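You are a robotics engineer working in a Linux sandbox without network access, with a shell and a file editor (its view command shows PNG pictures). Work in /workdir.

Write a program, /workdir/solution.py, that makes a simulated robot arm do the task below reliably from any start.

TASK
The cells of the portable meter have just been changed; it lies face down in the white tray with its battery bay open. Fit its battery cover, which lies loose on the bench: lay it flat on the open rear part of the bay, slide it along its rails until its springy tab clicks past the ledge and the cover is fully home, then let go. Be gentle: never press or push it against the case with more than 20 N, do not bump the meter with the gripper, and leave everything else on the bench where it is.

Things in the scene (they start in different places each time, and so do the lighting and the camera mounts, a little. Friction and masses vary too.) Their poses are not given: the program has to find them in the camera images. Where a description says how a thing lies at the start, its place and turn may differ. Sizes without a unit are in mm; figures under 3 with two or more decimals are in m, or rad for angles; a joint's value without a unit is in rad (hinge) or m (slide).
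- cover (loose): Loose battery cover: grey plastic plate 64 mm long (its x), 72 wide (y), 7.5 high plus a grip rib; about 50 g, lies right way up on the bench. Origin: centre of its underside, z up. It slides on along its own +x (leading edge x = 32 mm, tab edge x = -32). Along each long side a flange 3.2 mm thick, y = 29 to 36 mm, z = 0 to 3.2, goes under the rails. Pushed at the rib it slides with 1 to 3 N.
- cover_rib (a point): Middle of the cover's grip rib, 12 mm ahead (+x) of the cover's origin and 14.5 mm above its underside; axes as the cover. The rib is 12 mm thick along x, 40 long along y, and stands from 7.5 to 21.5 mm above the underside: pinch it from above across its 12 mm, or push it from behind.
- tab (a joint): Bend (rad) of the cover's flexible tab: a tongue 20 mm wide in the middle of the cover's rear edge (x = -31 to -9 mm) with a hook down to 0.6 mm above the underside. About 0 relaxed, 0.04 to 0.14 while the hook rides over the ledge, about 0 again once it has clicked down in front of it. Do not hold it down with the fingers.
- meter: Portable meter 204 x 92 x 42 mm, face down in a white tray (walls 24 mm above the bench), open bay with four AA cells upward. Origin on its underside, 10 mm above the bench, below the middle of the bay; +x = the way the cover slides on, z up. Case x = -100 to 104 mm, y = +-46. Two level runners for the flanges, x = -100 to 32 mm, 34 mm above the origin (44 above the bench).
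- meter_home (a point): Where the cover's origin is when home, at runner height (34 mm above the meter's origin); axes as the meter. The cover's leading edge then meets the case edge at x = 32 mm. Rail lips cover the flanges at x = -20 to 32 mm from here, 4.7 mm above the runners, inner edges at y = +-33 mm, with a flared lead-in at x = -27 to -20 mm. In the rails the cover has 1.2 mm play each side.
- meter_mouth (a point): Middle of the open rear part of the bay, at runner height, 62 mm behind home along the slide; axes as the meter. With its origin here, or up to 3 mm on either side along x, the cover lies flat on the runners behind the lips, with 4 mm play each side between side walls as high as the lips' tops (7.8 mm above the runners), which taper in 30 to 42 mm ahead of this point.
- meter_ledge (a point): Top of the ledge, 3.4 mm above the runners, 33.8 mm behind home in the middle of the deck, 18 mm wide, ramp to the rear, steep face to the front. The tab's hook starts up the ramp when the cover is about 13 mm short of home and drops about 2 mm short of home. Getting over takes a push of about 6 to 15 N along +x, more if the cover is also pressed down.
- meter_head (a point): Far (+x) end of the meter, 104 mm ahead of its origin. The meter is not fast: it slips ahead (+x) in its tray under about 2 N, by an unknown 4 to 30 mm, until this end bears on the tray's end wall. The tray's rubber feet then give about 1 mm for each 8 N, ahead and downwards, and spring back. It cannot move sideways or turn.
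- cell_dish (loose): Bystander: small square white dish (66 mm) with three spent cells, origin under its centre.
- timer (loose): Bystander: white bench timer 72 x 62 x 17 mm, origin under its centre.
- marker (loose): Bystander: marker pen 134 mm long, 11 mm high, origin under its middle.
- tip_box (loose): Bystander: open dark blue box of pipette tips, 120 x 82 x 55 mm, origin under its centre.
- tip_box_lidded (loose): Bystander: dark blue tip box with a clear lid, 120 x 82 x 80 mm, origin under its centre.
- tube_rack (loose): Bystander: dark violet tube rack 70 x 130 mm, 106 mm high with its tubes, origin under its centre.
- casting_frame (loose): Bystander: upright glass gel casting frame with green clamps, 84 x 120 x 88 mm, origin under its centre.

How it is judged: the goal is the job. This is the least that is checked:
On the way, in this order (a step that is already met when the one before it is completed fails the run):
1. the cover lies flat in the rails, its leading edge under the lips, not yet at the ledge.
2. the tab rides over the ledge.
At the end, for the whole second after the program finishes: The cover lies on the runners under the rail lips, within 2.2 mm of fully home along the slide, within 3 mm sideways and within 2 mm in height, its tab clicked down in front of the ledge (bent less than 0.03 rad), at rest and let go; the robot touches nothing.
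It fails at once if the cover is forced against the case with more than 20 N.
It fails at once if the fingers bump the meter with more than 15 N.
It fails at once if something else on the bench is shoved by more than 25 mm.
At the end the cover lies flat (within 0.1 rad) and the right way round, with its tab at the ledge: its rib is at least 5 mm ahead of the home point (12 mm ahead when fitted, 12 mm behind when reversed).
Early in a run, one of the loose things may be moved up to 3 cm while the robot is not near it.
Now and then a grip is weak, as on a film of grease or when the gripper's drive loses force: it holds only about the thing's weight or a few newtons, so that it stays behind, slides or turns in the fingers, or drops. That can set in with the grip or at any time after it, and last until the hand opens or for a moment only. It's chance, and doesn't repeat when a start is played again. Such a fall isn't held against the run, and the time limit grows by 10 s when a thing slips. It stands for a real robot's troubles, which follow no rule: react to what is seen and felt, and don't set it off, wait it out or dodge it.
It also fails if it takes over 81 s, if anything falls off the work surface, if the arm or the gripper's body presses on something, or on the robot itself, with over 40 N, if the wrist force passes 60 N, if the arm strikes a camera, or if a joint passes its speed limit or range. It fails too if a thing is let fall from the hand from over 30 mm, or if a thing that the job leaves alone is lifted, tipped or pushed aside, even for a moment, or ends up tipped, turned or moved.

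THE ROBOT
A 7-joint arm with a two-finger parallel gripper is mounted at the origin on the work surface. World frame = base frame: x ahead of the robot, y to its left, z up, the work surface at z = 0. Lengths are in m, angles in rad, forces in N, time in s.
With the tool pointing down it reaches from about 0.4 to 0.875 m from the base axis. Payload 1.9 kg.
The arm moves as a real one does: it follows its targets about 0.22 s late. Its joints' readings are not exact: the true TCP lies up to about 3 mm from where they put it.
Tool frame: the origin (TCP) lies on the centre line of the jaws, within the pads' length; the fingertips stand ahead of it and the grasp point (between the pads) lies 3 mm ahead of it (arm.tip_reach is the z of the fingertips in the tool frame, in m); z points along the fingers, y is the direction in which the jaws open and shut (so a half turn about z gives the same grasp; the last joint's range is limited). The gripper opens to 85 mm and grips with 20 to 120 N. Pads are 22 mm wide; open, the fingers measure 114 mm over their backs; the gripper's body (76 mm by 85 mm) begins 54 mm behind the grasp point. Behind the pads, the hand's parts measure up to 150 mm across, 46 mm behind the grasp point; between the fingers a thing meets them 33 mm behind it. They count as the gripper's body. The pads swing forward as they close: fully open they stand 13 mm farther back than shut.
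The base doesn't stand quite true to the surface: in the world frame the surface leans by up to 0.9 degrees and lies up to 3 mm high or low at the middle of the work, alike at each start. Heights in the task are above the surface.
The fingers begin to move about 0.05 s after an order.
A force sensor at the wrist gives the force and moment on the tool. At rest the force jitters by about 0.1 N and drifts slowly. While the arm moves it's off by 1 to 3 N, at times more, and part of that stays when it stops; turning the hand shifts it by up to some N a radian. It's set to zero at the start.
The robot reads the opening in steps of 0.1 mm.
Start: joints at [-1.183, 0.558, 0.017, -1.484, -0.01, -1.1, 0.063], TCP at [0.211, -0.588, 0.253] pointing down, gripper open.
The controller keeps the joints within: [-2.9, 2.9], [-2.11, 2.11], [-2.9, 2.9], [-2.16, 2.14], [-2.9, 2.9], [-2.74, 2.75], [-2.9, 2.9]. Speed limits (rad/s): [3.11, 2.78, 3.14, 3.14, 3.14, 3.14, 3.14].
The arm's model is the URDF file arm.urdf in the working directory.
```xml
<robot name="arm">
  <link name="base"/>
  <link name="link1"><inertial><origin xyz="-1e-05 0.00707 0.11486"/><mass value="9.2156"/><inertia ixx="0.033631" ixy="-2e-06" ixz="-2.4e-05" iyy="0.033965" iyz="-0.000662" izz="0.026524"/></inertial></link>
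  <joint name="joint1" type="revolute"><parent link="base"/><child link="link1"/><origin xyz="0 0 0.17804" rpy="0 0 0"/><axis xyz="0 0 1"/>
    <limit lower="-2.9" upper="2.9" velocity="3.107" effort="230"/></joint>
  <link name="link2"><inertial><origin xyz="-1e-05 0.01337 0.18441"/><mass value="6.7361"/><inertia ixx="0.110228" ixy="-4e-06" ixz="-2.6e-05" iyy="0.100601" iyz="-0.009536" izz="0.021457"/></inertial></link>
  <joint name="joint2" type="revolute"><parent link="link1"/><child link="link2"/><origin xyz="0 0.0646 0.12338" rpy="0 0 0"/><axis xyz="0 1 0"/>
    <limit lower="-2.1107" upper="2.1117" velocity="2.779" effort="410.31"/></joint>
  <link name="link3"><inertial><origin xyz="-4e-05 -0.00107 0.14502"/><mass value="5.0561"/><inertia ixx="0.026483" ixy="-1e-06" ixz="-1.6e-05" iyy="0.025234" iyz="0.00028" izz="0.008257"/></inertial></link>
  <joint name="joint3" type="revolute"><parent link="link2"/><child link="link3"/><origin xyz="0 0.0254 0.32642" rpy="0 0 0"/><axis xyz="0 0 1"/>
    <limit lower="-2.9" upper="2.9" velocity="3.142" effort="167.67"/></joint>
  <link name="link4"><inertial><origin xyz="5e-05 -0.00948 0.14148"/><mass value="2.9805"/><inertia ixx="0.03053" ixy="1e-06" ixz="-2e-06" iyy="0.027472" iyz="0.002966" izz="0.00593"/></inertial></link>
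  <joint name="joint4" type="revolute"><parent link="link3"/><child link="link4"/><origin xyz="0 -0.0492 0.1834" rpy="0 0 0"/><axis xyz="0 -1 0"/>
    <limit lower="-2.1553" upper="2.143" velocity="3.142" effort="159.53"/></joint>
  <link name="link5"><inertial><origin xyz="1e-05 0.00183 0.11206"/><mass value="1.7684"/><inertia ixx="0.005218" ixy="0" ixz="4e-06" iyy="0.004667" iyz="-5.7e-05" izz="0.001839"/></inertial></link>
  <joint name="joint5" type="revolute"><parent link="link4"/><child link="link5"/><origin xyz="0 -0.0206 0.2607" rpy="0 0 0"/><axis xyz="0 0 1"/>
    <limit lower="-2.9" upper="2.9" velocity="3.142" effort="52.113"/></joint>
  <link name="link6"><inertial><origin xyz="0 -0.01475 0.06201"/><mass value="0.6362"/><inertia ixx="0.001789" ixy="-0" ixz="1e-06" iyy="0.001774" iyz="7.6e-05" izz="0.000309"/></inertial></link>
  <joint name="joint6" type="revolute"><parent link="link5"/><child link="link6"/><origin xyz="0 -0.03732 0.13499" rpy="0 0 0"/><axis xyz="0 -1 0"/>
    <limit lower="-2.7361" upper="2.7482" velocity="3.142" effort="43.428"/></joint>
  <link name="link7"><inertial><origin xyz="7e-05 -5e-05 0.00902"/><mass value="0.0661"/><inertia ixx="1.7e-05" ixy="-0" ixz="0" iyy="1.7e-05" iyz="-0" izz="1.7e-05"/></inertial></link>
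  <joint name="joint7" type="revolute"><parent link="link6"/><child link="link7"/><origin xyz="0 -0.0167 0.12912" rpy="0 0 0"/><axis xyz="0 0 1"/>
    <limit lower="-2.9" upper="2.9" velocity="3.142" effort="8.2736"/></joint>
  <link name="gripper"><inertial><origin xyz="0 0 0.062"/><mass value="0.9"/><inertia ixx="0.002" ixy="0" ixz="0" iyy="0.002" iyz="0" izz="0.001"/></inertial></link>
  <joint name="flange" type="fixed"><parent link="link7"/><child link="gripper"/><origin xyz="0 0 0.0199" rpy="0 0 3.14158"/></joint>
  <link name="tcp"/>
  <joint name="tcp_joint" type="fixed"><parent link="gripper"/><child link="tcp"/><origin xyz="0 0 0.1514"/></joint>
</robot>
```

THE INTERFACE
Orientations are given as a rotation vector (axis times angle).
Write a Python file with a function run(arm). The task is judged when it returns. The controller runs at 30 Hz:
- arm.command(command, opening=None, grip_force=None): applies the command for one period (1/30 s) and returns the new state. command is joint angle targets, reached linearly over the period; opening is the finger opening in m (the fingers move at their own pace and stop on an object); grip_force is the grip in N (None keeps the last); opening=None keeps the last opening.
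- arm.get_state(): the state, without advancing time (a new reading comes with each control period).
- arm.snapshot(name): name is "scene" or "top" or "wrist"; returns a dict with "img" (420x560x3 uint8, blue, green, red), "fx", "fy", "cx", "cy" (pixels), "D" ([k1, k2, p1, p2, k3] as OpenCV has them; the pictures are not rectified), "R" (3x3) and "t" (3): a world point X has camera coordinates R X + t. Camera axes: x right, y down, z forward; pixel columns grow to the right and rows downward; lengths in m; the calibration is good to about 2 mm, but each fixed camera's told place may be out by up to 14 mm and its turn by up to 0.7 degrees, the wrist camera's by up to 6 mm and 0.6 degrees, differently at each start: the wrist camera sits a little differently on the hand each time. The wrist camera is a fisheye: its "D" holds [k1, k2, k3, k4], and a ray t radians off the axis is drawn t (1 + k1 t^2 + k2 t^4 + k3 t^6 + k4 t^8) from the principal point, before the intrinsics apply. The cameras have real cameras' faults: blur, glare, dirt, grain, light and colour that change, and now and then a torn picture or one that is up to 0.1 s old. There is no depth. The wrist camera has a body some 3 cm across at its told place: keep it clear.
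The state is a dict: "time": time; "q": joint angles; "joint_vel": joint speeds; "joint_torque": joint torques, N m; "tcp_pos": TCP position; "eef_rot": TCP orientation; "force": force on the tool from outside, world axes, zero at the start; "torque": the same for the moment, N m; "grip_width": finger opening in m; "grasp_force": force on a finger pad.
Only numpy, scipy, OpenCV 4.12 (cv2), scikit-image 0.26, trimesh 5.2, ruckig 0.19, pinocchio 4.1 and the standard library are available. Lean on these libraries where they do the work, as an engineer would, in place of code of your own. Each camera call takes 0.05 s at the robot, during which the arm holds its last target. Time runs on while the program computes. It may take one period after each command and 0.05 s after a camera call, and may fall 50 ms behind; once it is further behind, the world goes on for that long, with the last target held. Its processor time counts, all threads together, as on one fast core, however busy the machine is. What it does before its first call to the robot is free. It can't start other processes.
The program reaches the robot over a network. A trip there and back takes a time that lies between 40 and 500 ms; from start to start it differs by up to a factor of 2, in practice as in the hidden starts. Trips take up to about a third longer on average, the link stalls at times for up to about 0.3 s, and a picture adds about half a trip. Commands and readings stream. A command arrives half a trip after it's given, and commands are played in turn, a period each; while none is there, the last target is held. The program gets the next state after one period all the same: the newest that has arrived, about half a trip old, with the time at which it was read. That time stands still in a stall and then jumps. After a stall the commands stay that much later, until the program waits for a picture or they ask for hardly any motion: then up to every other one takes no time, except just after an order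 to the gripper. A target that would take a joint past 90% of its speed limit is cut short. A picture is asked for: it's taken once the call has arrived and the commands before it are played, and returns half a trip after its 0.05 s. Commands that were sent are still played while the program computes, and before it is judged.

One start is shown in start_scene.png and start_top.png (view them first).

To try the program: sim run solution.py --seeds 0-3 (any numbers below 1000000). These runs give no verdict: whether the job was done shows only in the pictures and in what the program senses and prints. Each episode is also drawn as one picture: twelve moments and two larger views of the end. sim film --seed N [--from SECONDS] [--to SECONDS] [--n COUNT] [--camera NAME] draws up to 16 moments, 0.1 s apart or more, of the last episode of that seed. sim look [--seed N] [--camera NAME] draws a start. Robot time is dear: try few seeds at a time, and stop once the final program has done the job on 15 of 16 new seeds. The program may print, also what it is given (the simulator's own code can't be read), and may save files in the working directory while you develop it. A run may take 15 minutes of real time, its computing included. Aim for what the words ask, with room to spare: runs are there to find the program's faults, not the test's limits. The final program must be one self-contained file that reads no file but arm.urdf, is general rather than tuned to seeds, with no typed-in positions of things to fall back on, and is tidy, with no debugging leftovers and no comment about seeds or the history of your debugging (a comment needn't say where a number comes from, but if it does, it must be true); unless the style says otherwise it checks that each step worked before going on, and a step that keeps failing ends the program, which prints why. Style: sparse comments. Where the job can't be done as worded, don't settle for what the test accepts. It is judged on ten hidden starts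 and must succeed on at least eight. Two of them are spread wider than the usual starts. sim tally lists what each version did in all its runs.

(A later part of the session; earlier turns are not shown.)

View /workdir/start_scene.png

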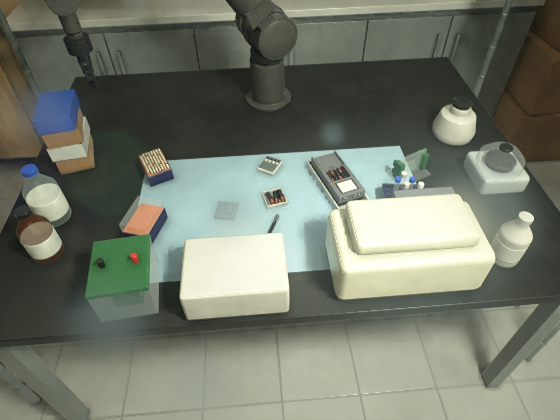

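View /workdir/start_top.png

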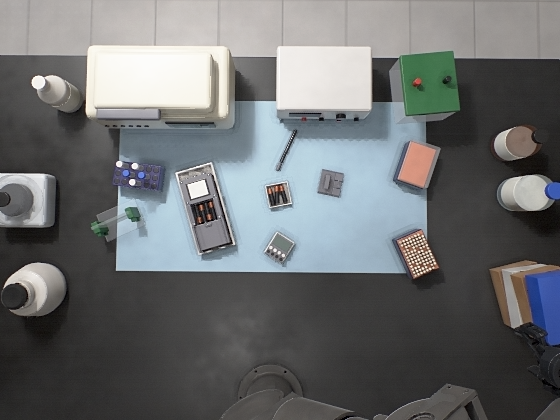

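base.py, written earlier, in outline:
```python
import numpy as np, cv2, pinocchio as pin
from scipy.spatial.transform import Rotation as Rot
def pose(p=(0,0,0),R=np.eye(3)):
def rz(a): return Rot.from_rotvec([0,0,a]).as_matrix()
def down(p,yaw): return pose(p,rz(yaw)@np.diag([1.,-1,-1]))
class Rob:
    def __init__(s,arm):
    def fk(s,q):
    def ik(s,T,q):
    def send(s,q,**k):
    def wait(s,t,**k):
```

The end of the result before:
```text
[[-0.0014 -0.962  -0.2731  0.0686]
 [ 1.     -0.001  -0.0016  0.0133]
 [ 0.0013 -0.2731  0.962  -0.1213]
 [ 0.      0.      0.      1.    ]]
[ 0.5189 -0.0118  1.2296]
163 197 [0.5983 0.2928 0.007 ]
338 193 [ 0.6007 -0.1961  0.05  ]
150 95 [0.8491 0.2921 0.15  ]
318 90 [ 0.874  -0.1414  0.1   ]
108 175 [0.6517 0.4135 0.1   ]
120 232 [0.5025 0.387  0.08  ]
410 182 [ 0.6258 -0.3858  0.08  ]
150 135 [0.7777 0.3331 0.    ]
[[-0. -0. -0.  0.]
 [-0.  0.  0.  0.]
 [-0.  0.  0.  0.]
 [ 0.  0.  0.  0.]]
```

```bash
cd /workdir; cat base.py > p1.py; cat >> p1.py <<'E'
import pickle
def run(arm):
    r=Rob(arm);o=[]
    def snap(n='wrist'):
        r.wait(.6);c=arm.snapshot(n);r.wait(.1);c['s']=r.s;c['n']=n;o.append(c)
    r.go([.3,-.45,.30],-1.0)
    m=np.array([.60,-.196,0]);a=-.27
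    for (x,y,z,yw) in [(0,-.04,.16,1.57),(-.03,-.04,.095,1.57),(.03,-.04,.095,1.57),(-.06,0,.095,1.57),(-.04,0,.095,0),(-.1,0,.095,0),(0,.04,.095,-1.57),(-.06,0.04,.095,-1.57)]:
        r.go(m+rz(a)@[x,y,z],a+yw);snap()
    r.go([.55,0,.2],0)
    m=np.array([.598,.293,0])
    for (x,y,z,yw) in [(-.04,0,.16,0),(-.04,0,.09,0),(0,0,.07,0),(0,-.03,.16,1.57)]:
        r.go(m+[x,y,z],yw);snap()
    r.wait(1,opening=.03);snap();r.wait(1,opening=.012);snap();snap('top');snap('scene')
    pickle.dump((o,r.log),open('d/p1.pkl','wb'))
E
sim run p1.py --seeds 0
python -c "
import cv2,numpy as np,pickle
o,l=pickle.load(open('d/p1.pkl','rb'))
I=[c['img'] for c in o]
cv2.imwrite('m.png',np.vstack([np.hstack(I[i:i+4]) for i in (0,4,8,12)]))"
```

View /workdir/m.png

```text
seed 0: ran (32.99 s)
  peaks (forces smoothed over 0.04 s; joint_speed as a share of its limit): {'wrist_N': 1.96, 'joint_speed': 0.63}
seed 0 drawn, picture: /workdir/pics/film_2_0.png
1 run
```

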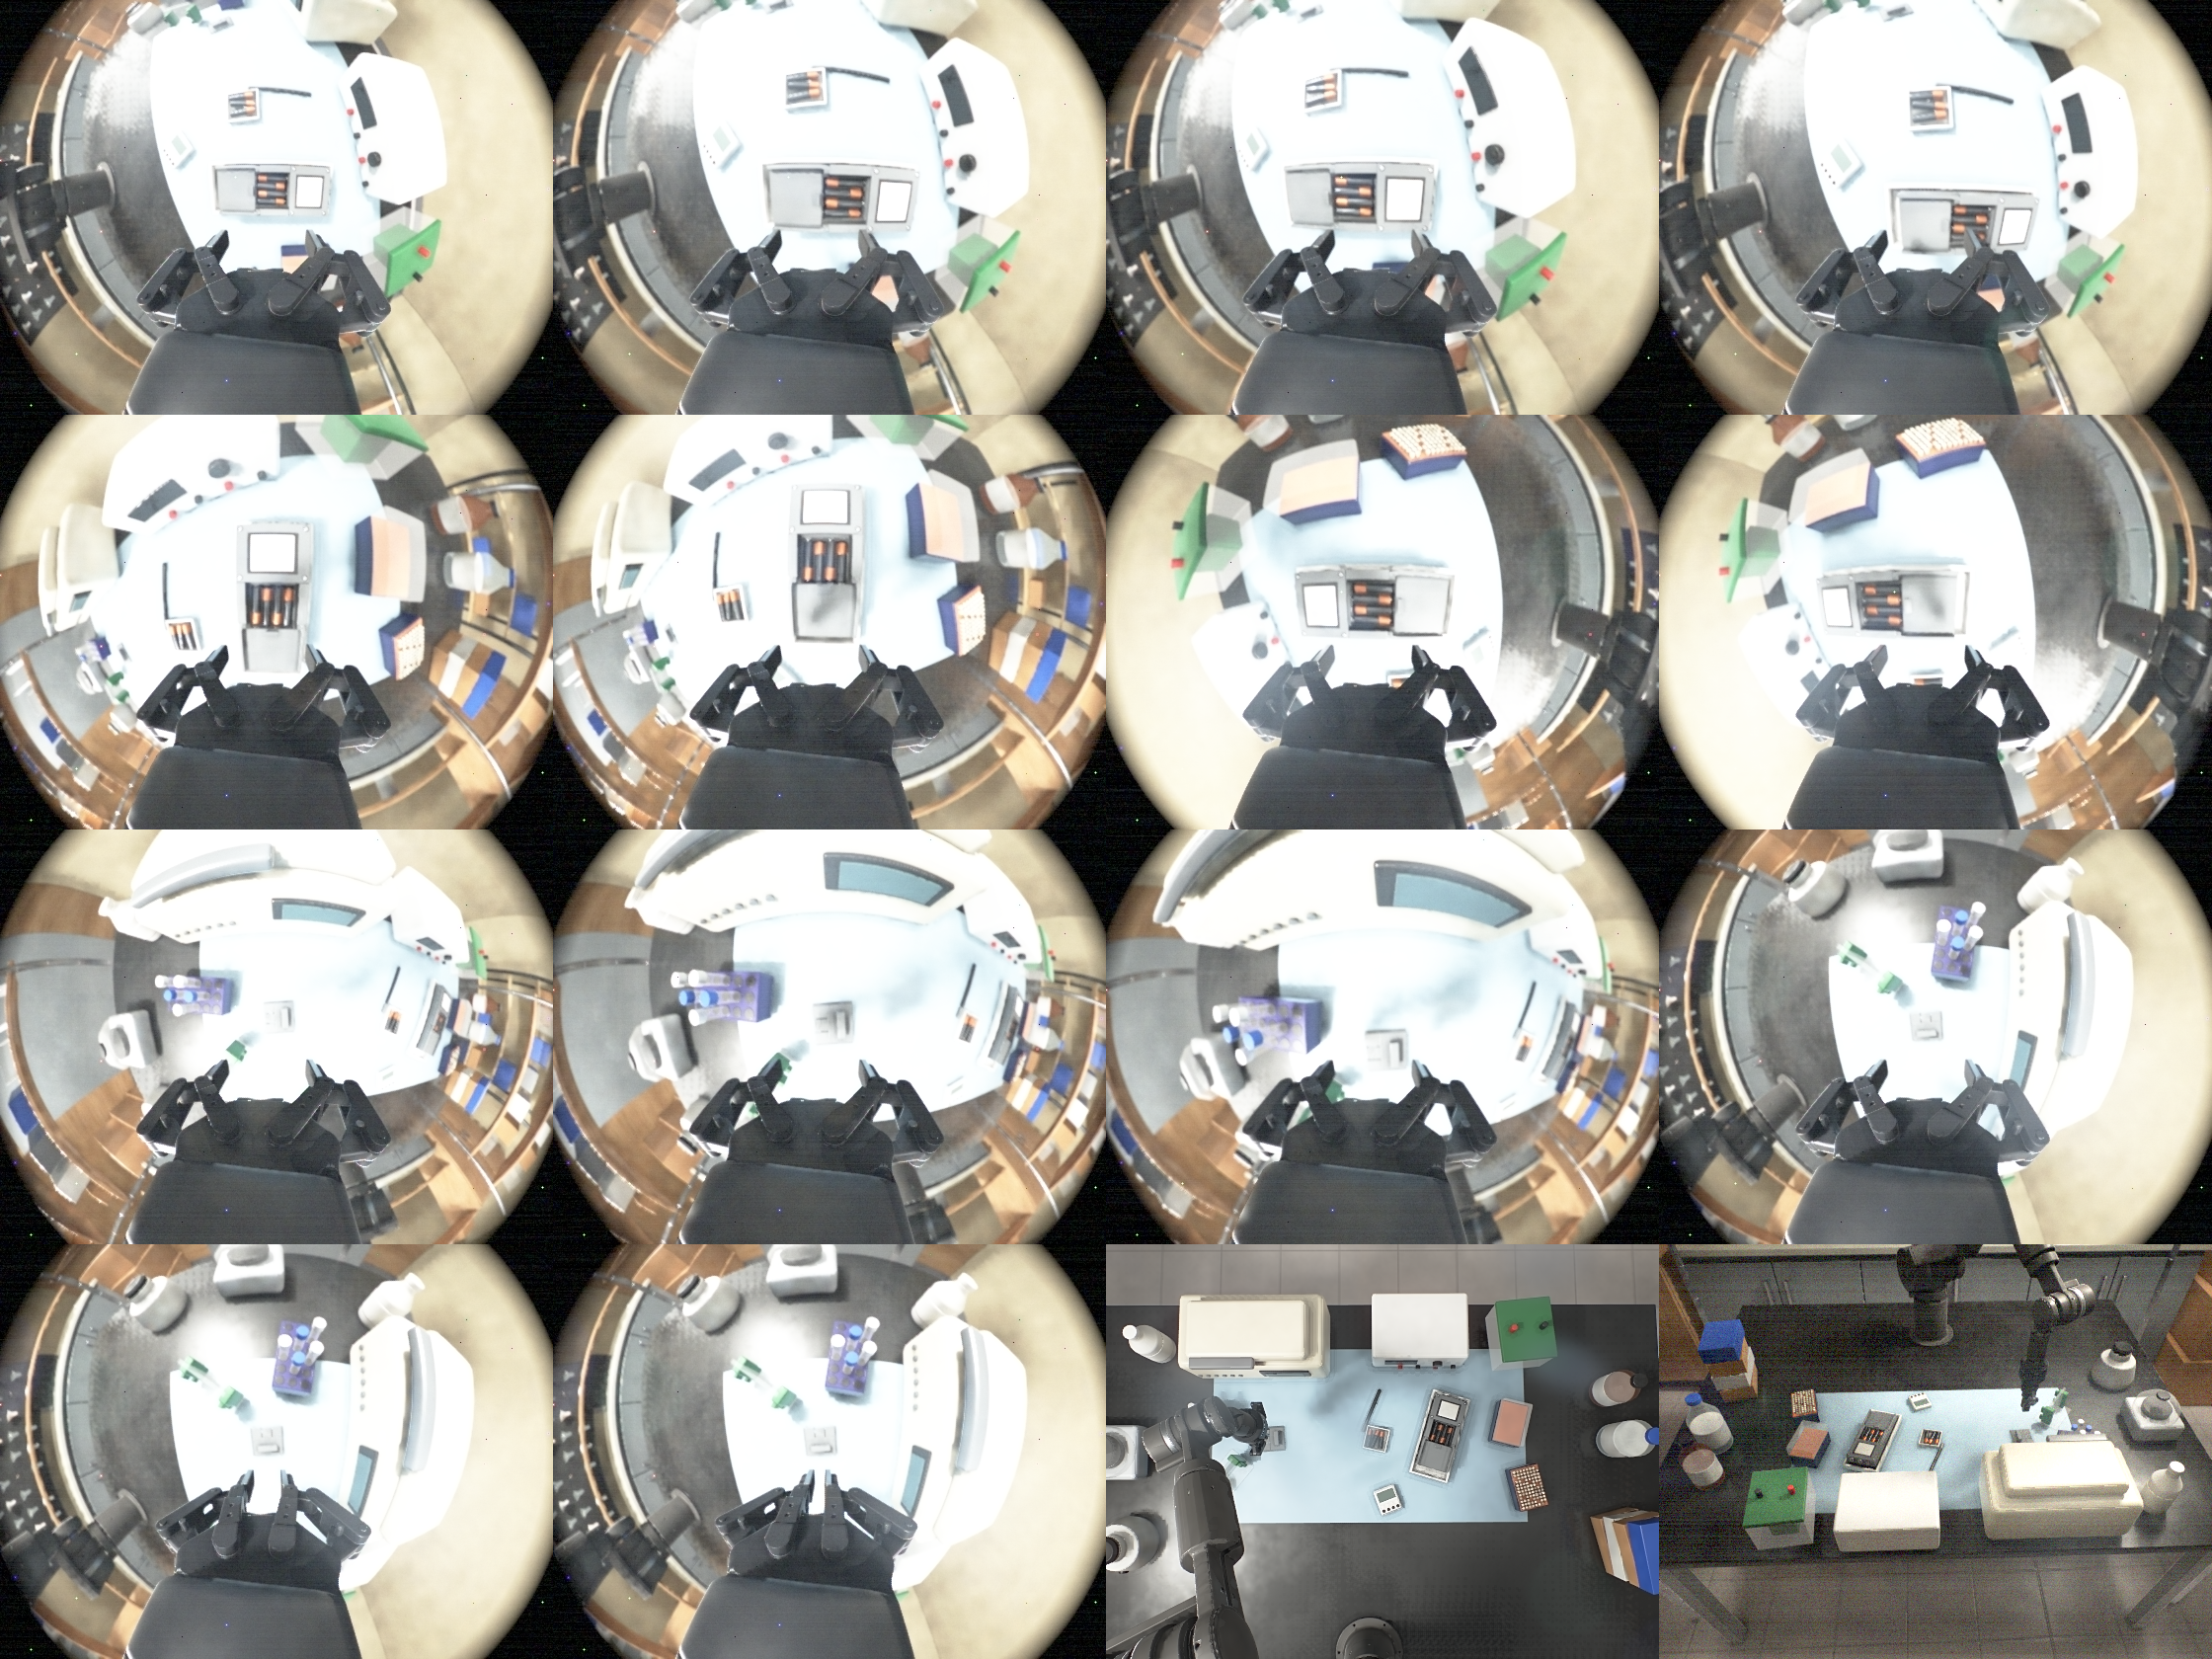

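```bash
cd /workdir; cat > vis.py <<'E'
from base import *
import pickle
np.set_printoptions(precision=4,suppress=True,linewidth=160)
def proj(c,X,T=None):
    P=X@c['R'].T+c['t'] if T is None else X@T[:3,:3].T+T[:3,3]
    if len(c['D'])==4:
        r=np.hypot(P[...,0],P[...,1])+1e-12;t=np.arctan2(r,P[...,2]);k=c['D'];t2=t*t
        s=t*(1+t2*(k[0]+t2*(k[1]+t2*(k[2]+t2*k[3]))))/r
    else: s=1/P[...,2]
    return np.stack([c['fx']*P[...,0]*s+c['cx'],c['fy']*P[...,1]*s+c['cy']],-1)
def ortho(c,T,xr,yr,z,res,Tc=None):
    x,y=np.meshgrid(np.arange(*xr,res),-np.arange(-yr[1],-yr[0],res));X=np.stack([x,y,x*0+z],-1)*1e-3
    uv=proj(c,X@T[:3,:3].T+T[:3,3],Tc).astype('f4');return cv2.remap(c['img'],uv[...,0],uv[...,1],cv2.INTER_CUBIC)
E
python - <<'E'
from vis import *
o,l=pickle.load(open('d/p1.pkl','rb'))
T=pose([.6,-.196,.01],rz(-.27))
I=[ortho(c,T,(-130,140),(-65,65),42,.3) for c in o[:8]]
cv2.imwrite('m.png',np.vstack([np.hstack(I[i:i+2]) for i in (0,2,4,6)]))
T=pose([.598,.293,.0],rz(1.57))
I=[ortho(c,T,(-60,60),(-60,60),7,.25) for c in o[8:14]]
cv2.imwrite('m2.png',np.vstack([np.hstack(I[i:i+3]) for i in (0,3)]))
for c in o[:14]:
    s=c['s'];T=pose(s['tcp_pos'],Rot.from_rotvec(s['eef_rot']).as_matrix())
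    H=np.linalg.inv(T)@np.linalg.inv(pose(c['t'],c['R']));print(H[:3,3]*1e3,Rot.from_matrix(H[:3,:3]).as_rotvec(),s['force'],s['grip_width'])
class A:
    def get_state(self):return s
r=Rob(A())
for i in range(0,len(l),12): print(i,round(l[i][1]['time'],3),(r.fk(l[i][0])[:3,3]-l[i][1]['tcp_pos'])*1e3,l[i][1]['force'])
E
```

View /workdir/m.png

View /workdir/m2.png

```text
[  68.6474   13.0344 -120.392 ] [-0.2163 -0.2194  1.5619] [-2.3189 -3.4523  0.0909] 0.085359
[  70.2933   13.7314 -121.4017] [-0.2189 -0.2176  1.5588] [-2.0556 -3.5125 -0.0618] 0.085359
[  68.272    13.0102 -120.8099] [-0.2177 -0.219   1.5617] [-2.0818 -3.3755  0.078 ] 0.085359
[  68.5338   13.7177 -119.9551] [-0.2167 -0.2199  1.5612] [-1.6327 -3.2098  0.1552] 0.085359
[  68.4506   13.2185 -120.2724] [-0.2172 -0.2194  1.5606] [-1.993  -0.3201  0.1283] 0.085359
[  68.8967   13.1697 -120.0284] [-0.2165 -0.2207  1.5622] [-1.6645 -0.5304 -0.1731] 0.085359
[  68.7718   13.5735 -120.331 ] [-0.2172 -0.2193  1.5606] [ 0.8115 -0.488   0.2032] 0.085359
[  68.7725   13.0396 -120.103 ] [-0.2174 -0.2191  1.5611] [ 1.2947 -0.2951 -0.0787] 0.085359
[  68.888    13.9627 -120.8207] [-0.2164 -0.2193  1.5616] [-2.2096 -0.6238  0.2474] 0.085359
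[  68.9874   13.1118 -121.3855] [-0.2156 -0.219   1.561 ] [-2.37   -0.7707  0.2783] 0.085359
[  68.7686   13.1593 -121.0028] [-0.2162 -0.2191  1.561 ] [-2.4654 -0.8169 -0.0037] 0.085359
[  68.701    13.3314 -120.1376] [-0.2175 -0.2198  1.5613] [-1.7281 -3.8149 -0.0815] 0.085359
[  68.7539   13.2533 -120.3386] [-0.2171 -0.2194  1.561 ] [-1.6789 -3.8318 -0.0692] 0.02997
[  68.745    13.2579 -120.3389] [-0.2171 -0.2194  1.561 ] [-1.6739 -3.8773  0.0561] 0.011988
0 0.0 [0.165  0.2568 0.0886] [0. 0. 0.]
12 0.333 [ 79.4799 123.2724  40.8131] [-1.5313 -1.431   0.1177]
24 0.717 [22.6606 38.3033  4.1326] [-0.1817  0.8994  0.2472]
36 1.133 [ 52.7497  39.1241 -24.4922] [-0.9458  0.016  -0.0229]
48 1.533 [101.6119  75.6272 -51.6975] [-2.561   0.2231 -0.2301]
60 1.942 [103.7236  72.3577 -48.0681] [-1.9231 -0.9809 -0.6847]
72 2.325 [ 57.6451  35.9809 -23.8199] [-2.2031 -1.8174  0.2448]
84 2.75 [12.0011  0.7504 -0.8116] [-2.0932 -2.82   -0.4822]
96 3.142 [ 1.2716 -0.4401 -0.0541] [-1.8939 -3.6815 -0.1652]
108 3.85 [-19.7032   5.4442 -44.3497] [-2.3603 -3.4417  0.03  ]
120 4.225 [-18.7743   4.4368 -31.3101] [-1.7439 -4.1767  0.1417]
132 4.625 [-2.7476 -1.0891 -1.9528] [-2.1505 -3.6072  0.1019]
144 5.383 [ 39.4829 -10.8806   0.112 ] [-2.0611 -3.5252  0.1611]
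156 5.775 [25.5425 -4.5464  2.1187] [-1.6876 -4.0192  0.1599]
168 6.183 [2.1106 1.5965 0.0283] [-1.9753 -3.4281  0.2367]
180 6.892 [-51.8961  42.7182  -0.0015] [-2.096  -3.3976  0.2384]
192 7.3 [-29.1286  21.6519   1.7068] [-2.6112 -3.2296 -0.2372]
204 7.692 [-1.8391  1.0034  1.1183] [-1.9894 -3.1674  0.0272]
216 8.417 [ 1.3069 -0.3824  0.0182] [-1.8597 -3.4182  0.1814]
228 8.817 [ 9.5948 -2.6703  0.0024] [-2.3437 -2.8978 -0.45  ]
240 9.225 [11.617  -3.2424 -1.3453] [-3.2129 -2.0316 -0.3875]
252 9.617 [ 5.2782 -1.4739 -1.1662] [-1.4734 -0.7734  0.3029]
264 10.008 [ 1.5774 -0.4454 -0.9895] [-2.3952 -0.5537 -0.1528]
276 10.717 [-18.3036   5.0431   0.0245] [-1.9691 -0.3922  0.2635]
288 11.117 [-36.4633  10.0525   2.246 ] [-2.3001 -1.0602 -0.2477]
300 11.517 [-2.6949  0.7638  0.3218] [-2.0906 -0.4575 -0.153 ]
312 12.242 [ 2.5004  0.625  -0.0307] [-1.7187 -0.4893 -0.172 ]
324 12.642 [38.0395  2.8307 -0.4191] [-2.851   0.0075  0.2217]
336 13.042 [53.2048  4.8029 -1.4709] [-0.5454 -0.3534  0.5219]
348 13.417 [23.2808  1.491  -0.9676] [0.9491 0.5114 0.2696]
360 13.825 [ 3.8538 -0.5146 -1.1148] [ 0.5271 -0.444   0.0086]
372 14.533 [-3.3215  1.1449 -0.0719] [ 0.8919 -0.4545  0.2919]
384 14.958 [-49.4869  14.4585   2.4955] [ 1.3504 -0.8044  0.0911]
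396 15.367 [-4.4987  1.6707  0.1538] [ 0.8619 -0.6495 -0.1957]
408 16.083 [-0.0355  0.2556  0.2573] [ 1.2573 -0.4243 -0.0821]
420 16.4 [-0.5165 22.7857 16.9787] [ 0.7844 -0.7053 -0.108 ]
432 16.883 [-2.5932 59.592  44.1442] [ 1.2651 -0.7982  0.05  ]
444 17.267 [-1.9011 56.5626 42.1896] [-0.7859 -0.2733  0.7142]
456 17.675 [ 4.267  15.3888 14.217 ] [-2.6398  0.4539  0.1287]
468 18.083 [  5.5986 116.076  -13.7558] [-2.149  -1.4091  0.1756]
480 18.45 [  4.579  181.2849 -28.4475] [-3.0449 -1.4551  0.2439]
492 18.833 [ 0.8563 34.0454 -7.2391] [-2.3643  1.0926  0.1267]
504 19.617 [ 0.2282 -0.1033 -0.0626] [-2.1138 -0.6479  0.1916]
516 20.017 [  0.2396  -0.0544 -60.8146] [-2.2427 -0.7925  0.3741]
528 20.417 [ -2.3386  -1.4843 -13.313 ] [-1.8806 -0.6684 -0.7802]
540 21.125 [-0.0619 -0.1066 -0.1239] [-2.3922 -0.7941  0.205 ]
552 21.517 [ 35.2023   0.016  -17.2731] [-2.3558 -0.7447  0.4475]
564 21.942 [ 8.1089 -0.6547 -0.1667] [-1.7658 -0.3978  0.1236]
576 22.733 [-0.0401  0.1369  0.0749] [-2.4018 -0.7668 -0.062 ]
588 23.133 [-0.0709 -3.3157 10.5185] [-2.2133 -0.7795  0.0318]
600 23.508 [  1.1273 -13.146   47.3999] [-2.7181 -0.2605 -0.472 ]
612 23.917 [  1.1298 -10.2692  39.948 ] [-2.2859 -3.5856 -0.6015]
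624 24.317 [ 0.0294 -0.4812  9.3815] [-2.0847 -3.8789  0.7981]
636 24.7 [-0.225   0.7773  1.8874] [-2.0396 -3.6685  0.0735]
648 25.45 [0.0167 0.0357 0.0399] [-1.5662 -3.663  -0.2825]
660 25.783 [0.022  0.0204 0.0199] [-1.615  -3.6765 -0.0124]
672 26.25 [0.016  0.0323 0.0256] [-1.6238 -3.7449 -0.0315]
684 26.633 [0.0092 0.0137 0.0006] [-1.6918 -3.7726 -0.168 ]
696 27.475 [0.0166 0.0215 0.0261] [-1.792  -3.7335 -0.0885]
708 27.867 [0.0126 0.0299 0.0106] [-1.7634 -3.8777 -0.0318]
720 28.267 [0.0201 0.0157 0.0108] [-1.7313 -3.7398 -0.1587]
732 28.417 [0.0038 0.0179 0.0092] [-1.8412 -3.7118  0.0711]
744 29.408 [0.0073 0.0194 0.0161] [-1.7281 -3.8717  0.0632]
756 29.808 [0.0126 0.0229 0.0031] [-1.7004 -3.7067  0.0213]
768 30.683 [0.0174 0.0111 0.0143] [-1.7281 -3.8099  0.0186]
780 31.067 [0.0068 0.0441 0.012 ] [-1.6442 -3.7704  0.0371]
```

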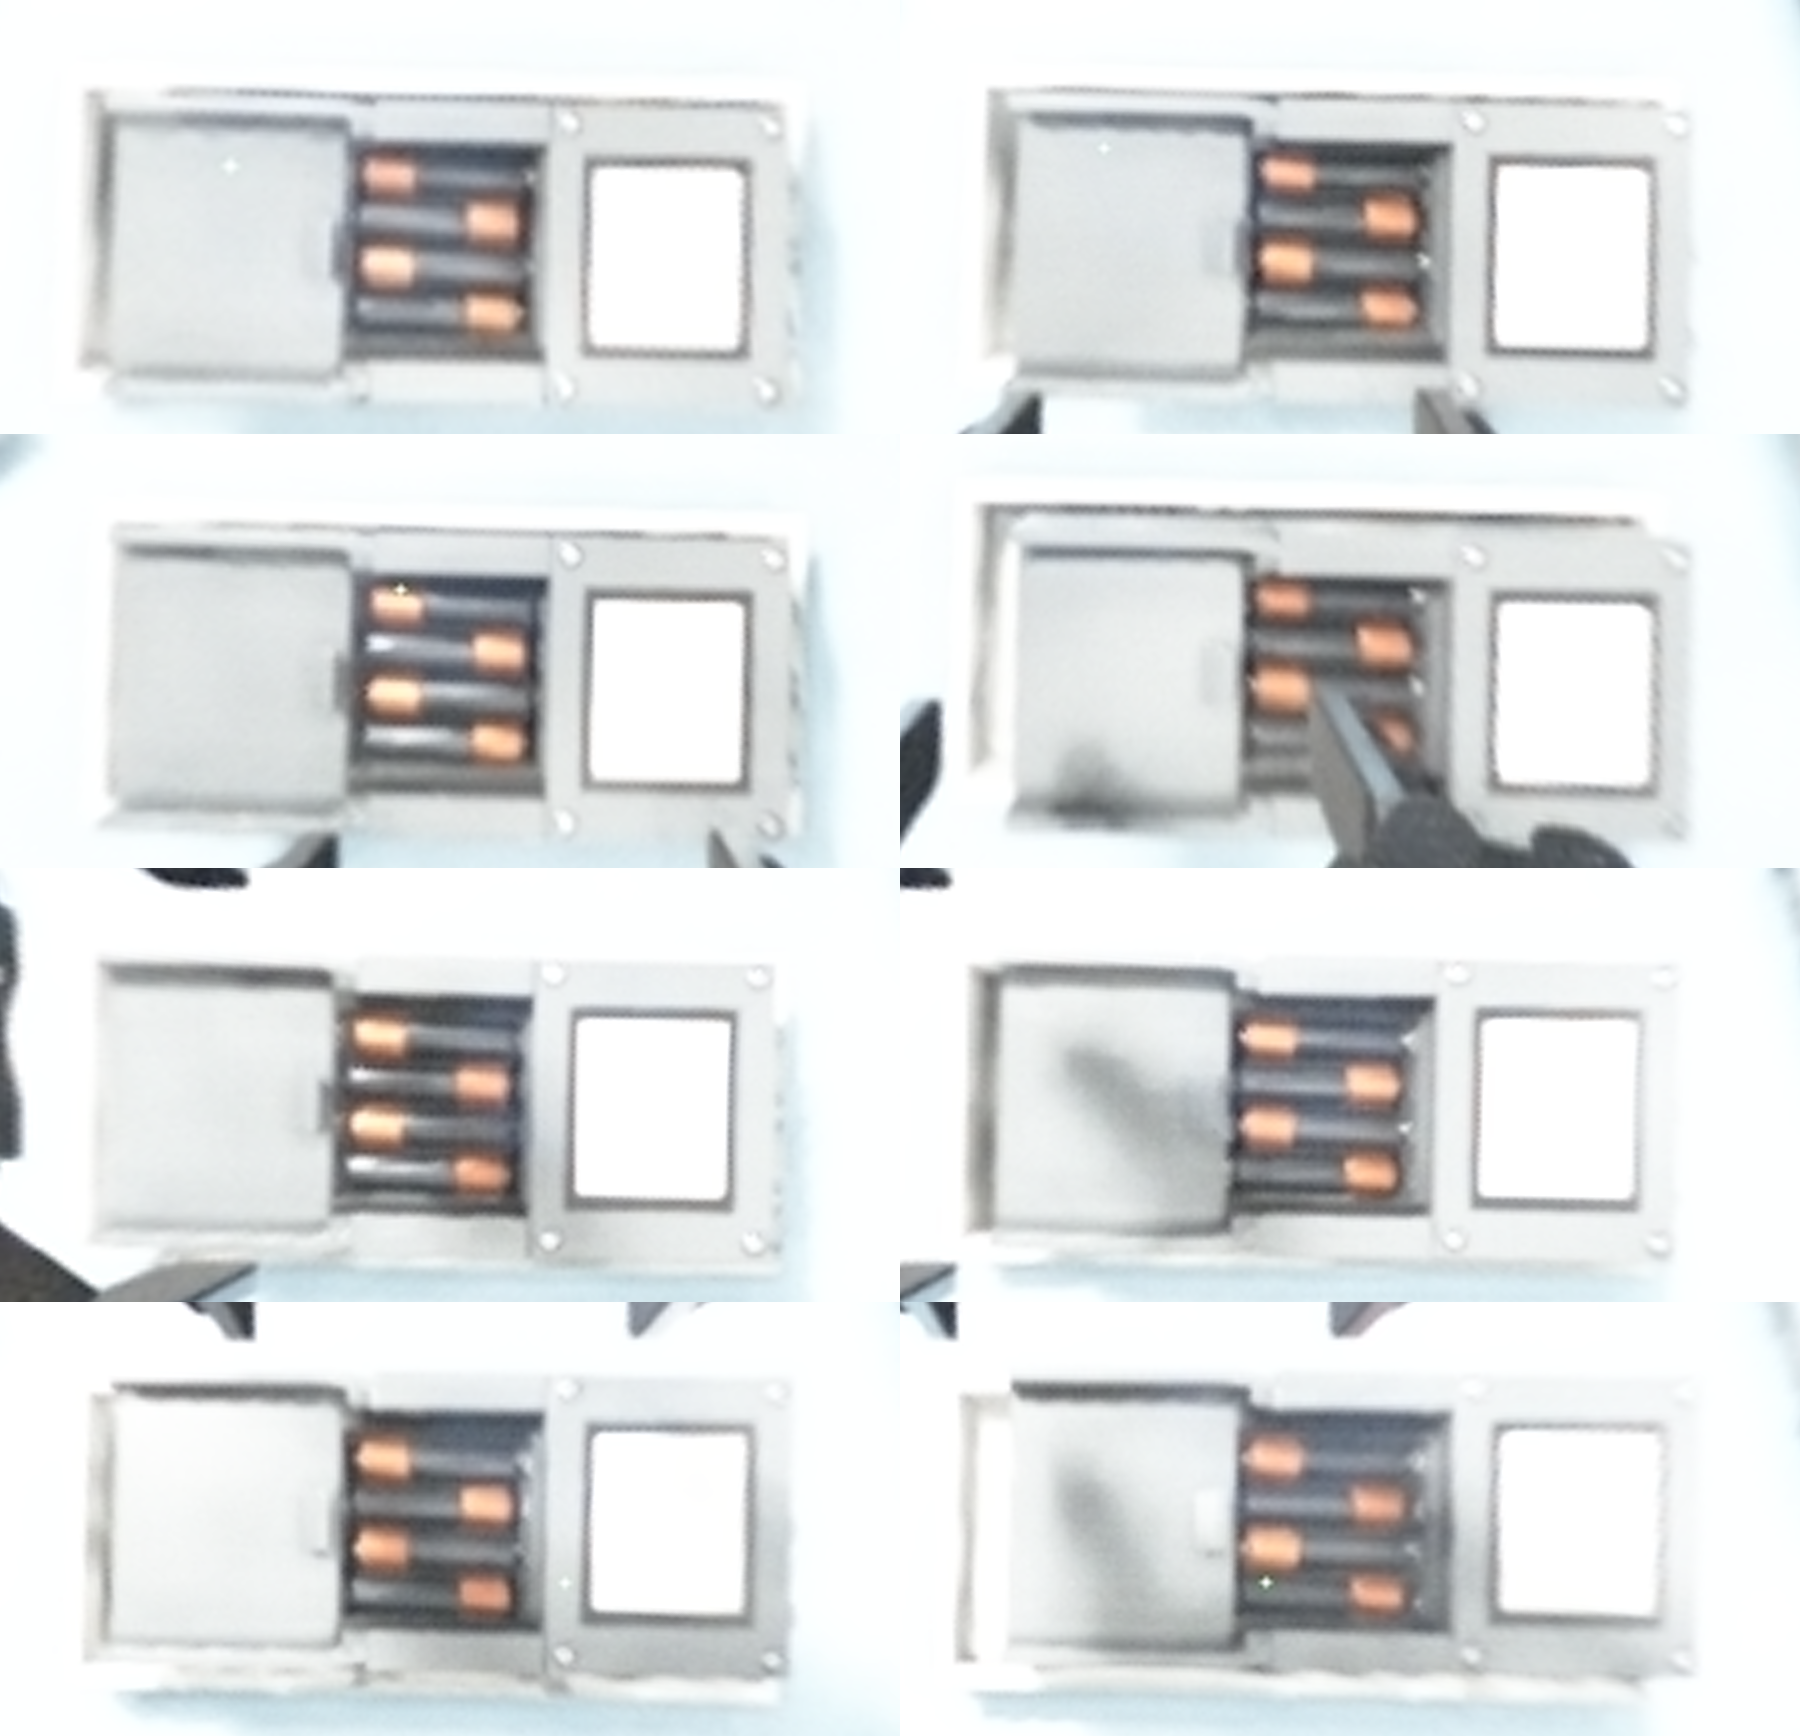

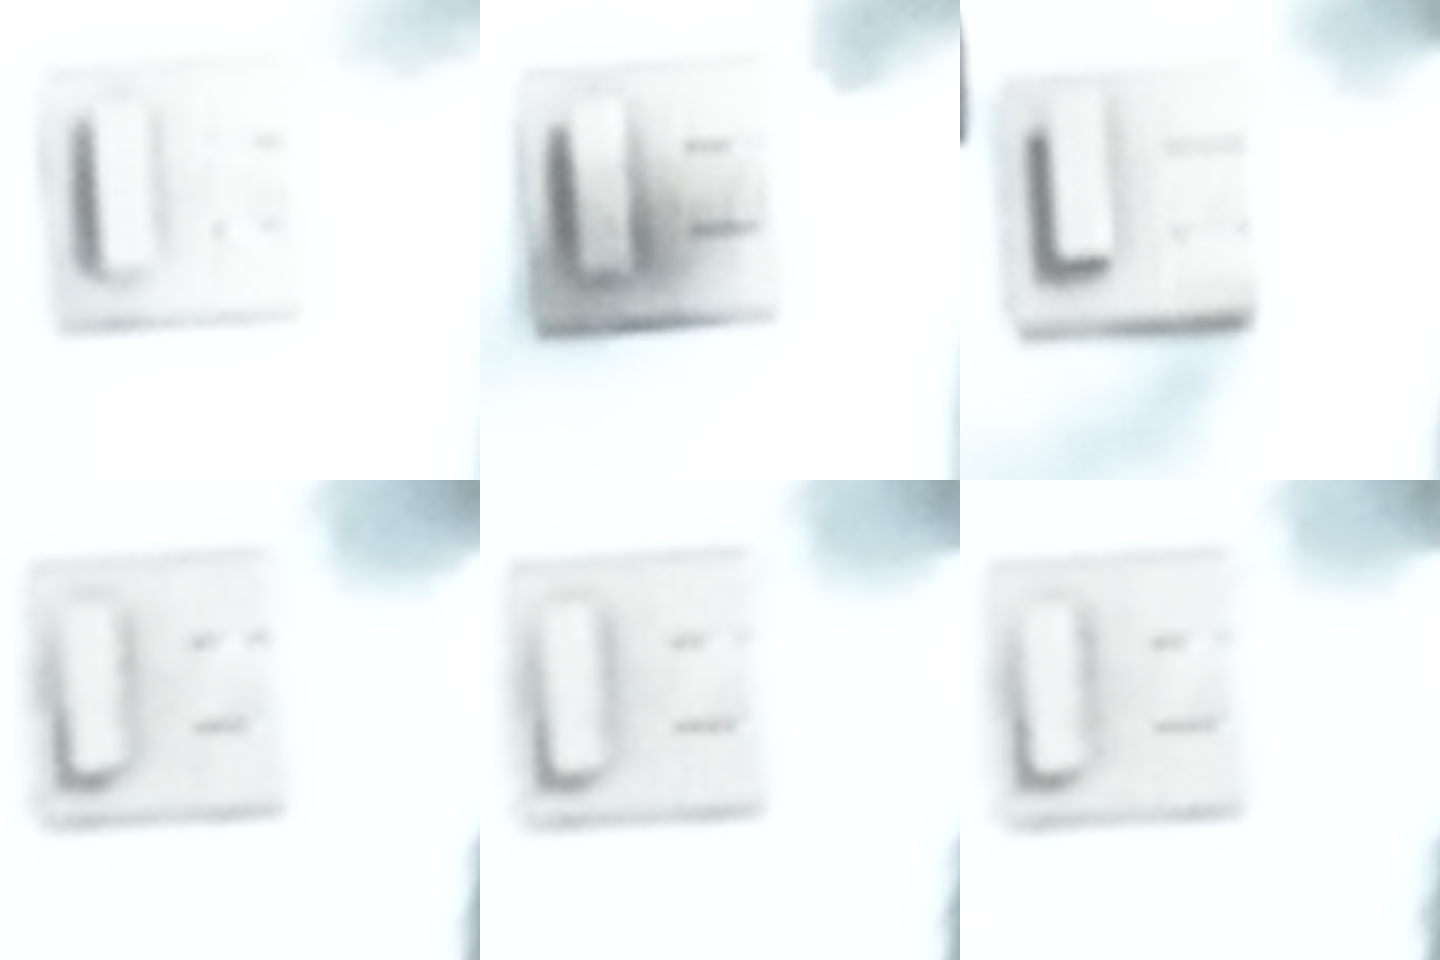

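```bash
cd /workdir; for s in 1 2 3 4 5 6 7 8 9 10 11 12; do sim look --seed $s --camera wrist; done >/dev/null;  for s in $(seq 8 31); do sim look --seed $s --camera top; done | tail -1;python -c "
import cv2,numpy as np
I=[cv2.imread(f'pics/look_{i}.png') for i in range(11,23)]
cv2.imwrite('m.png',cv2.resize(np.vstack([np.hstack(I[i:i+4]) for i in (0,4,8)]),None,fx=.7,fy=.7))
I=[cv2.imread(f'pics/look_{i}.png')[80:320,80:480] for i in range(23,47)]
cv2.imwrite('m2.png',np.vstack([np.hstack(I[i:i+4]) for i in range(0,24,4)]))"
```

View /workdir/m.png

View /workdir/m2.png

```text
picture: /workdir/pics/look_46.png
```

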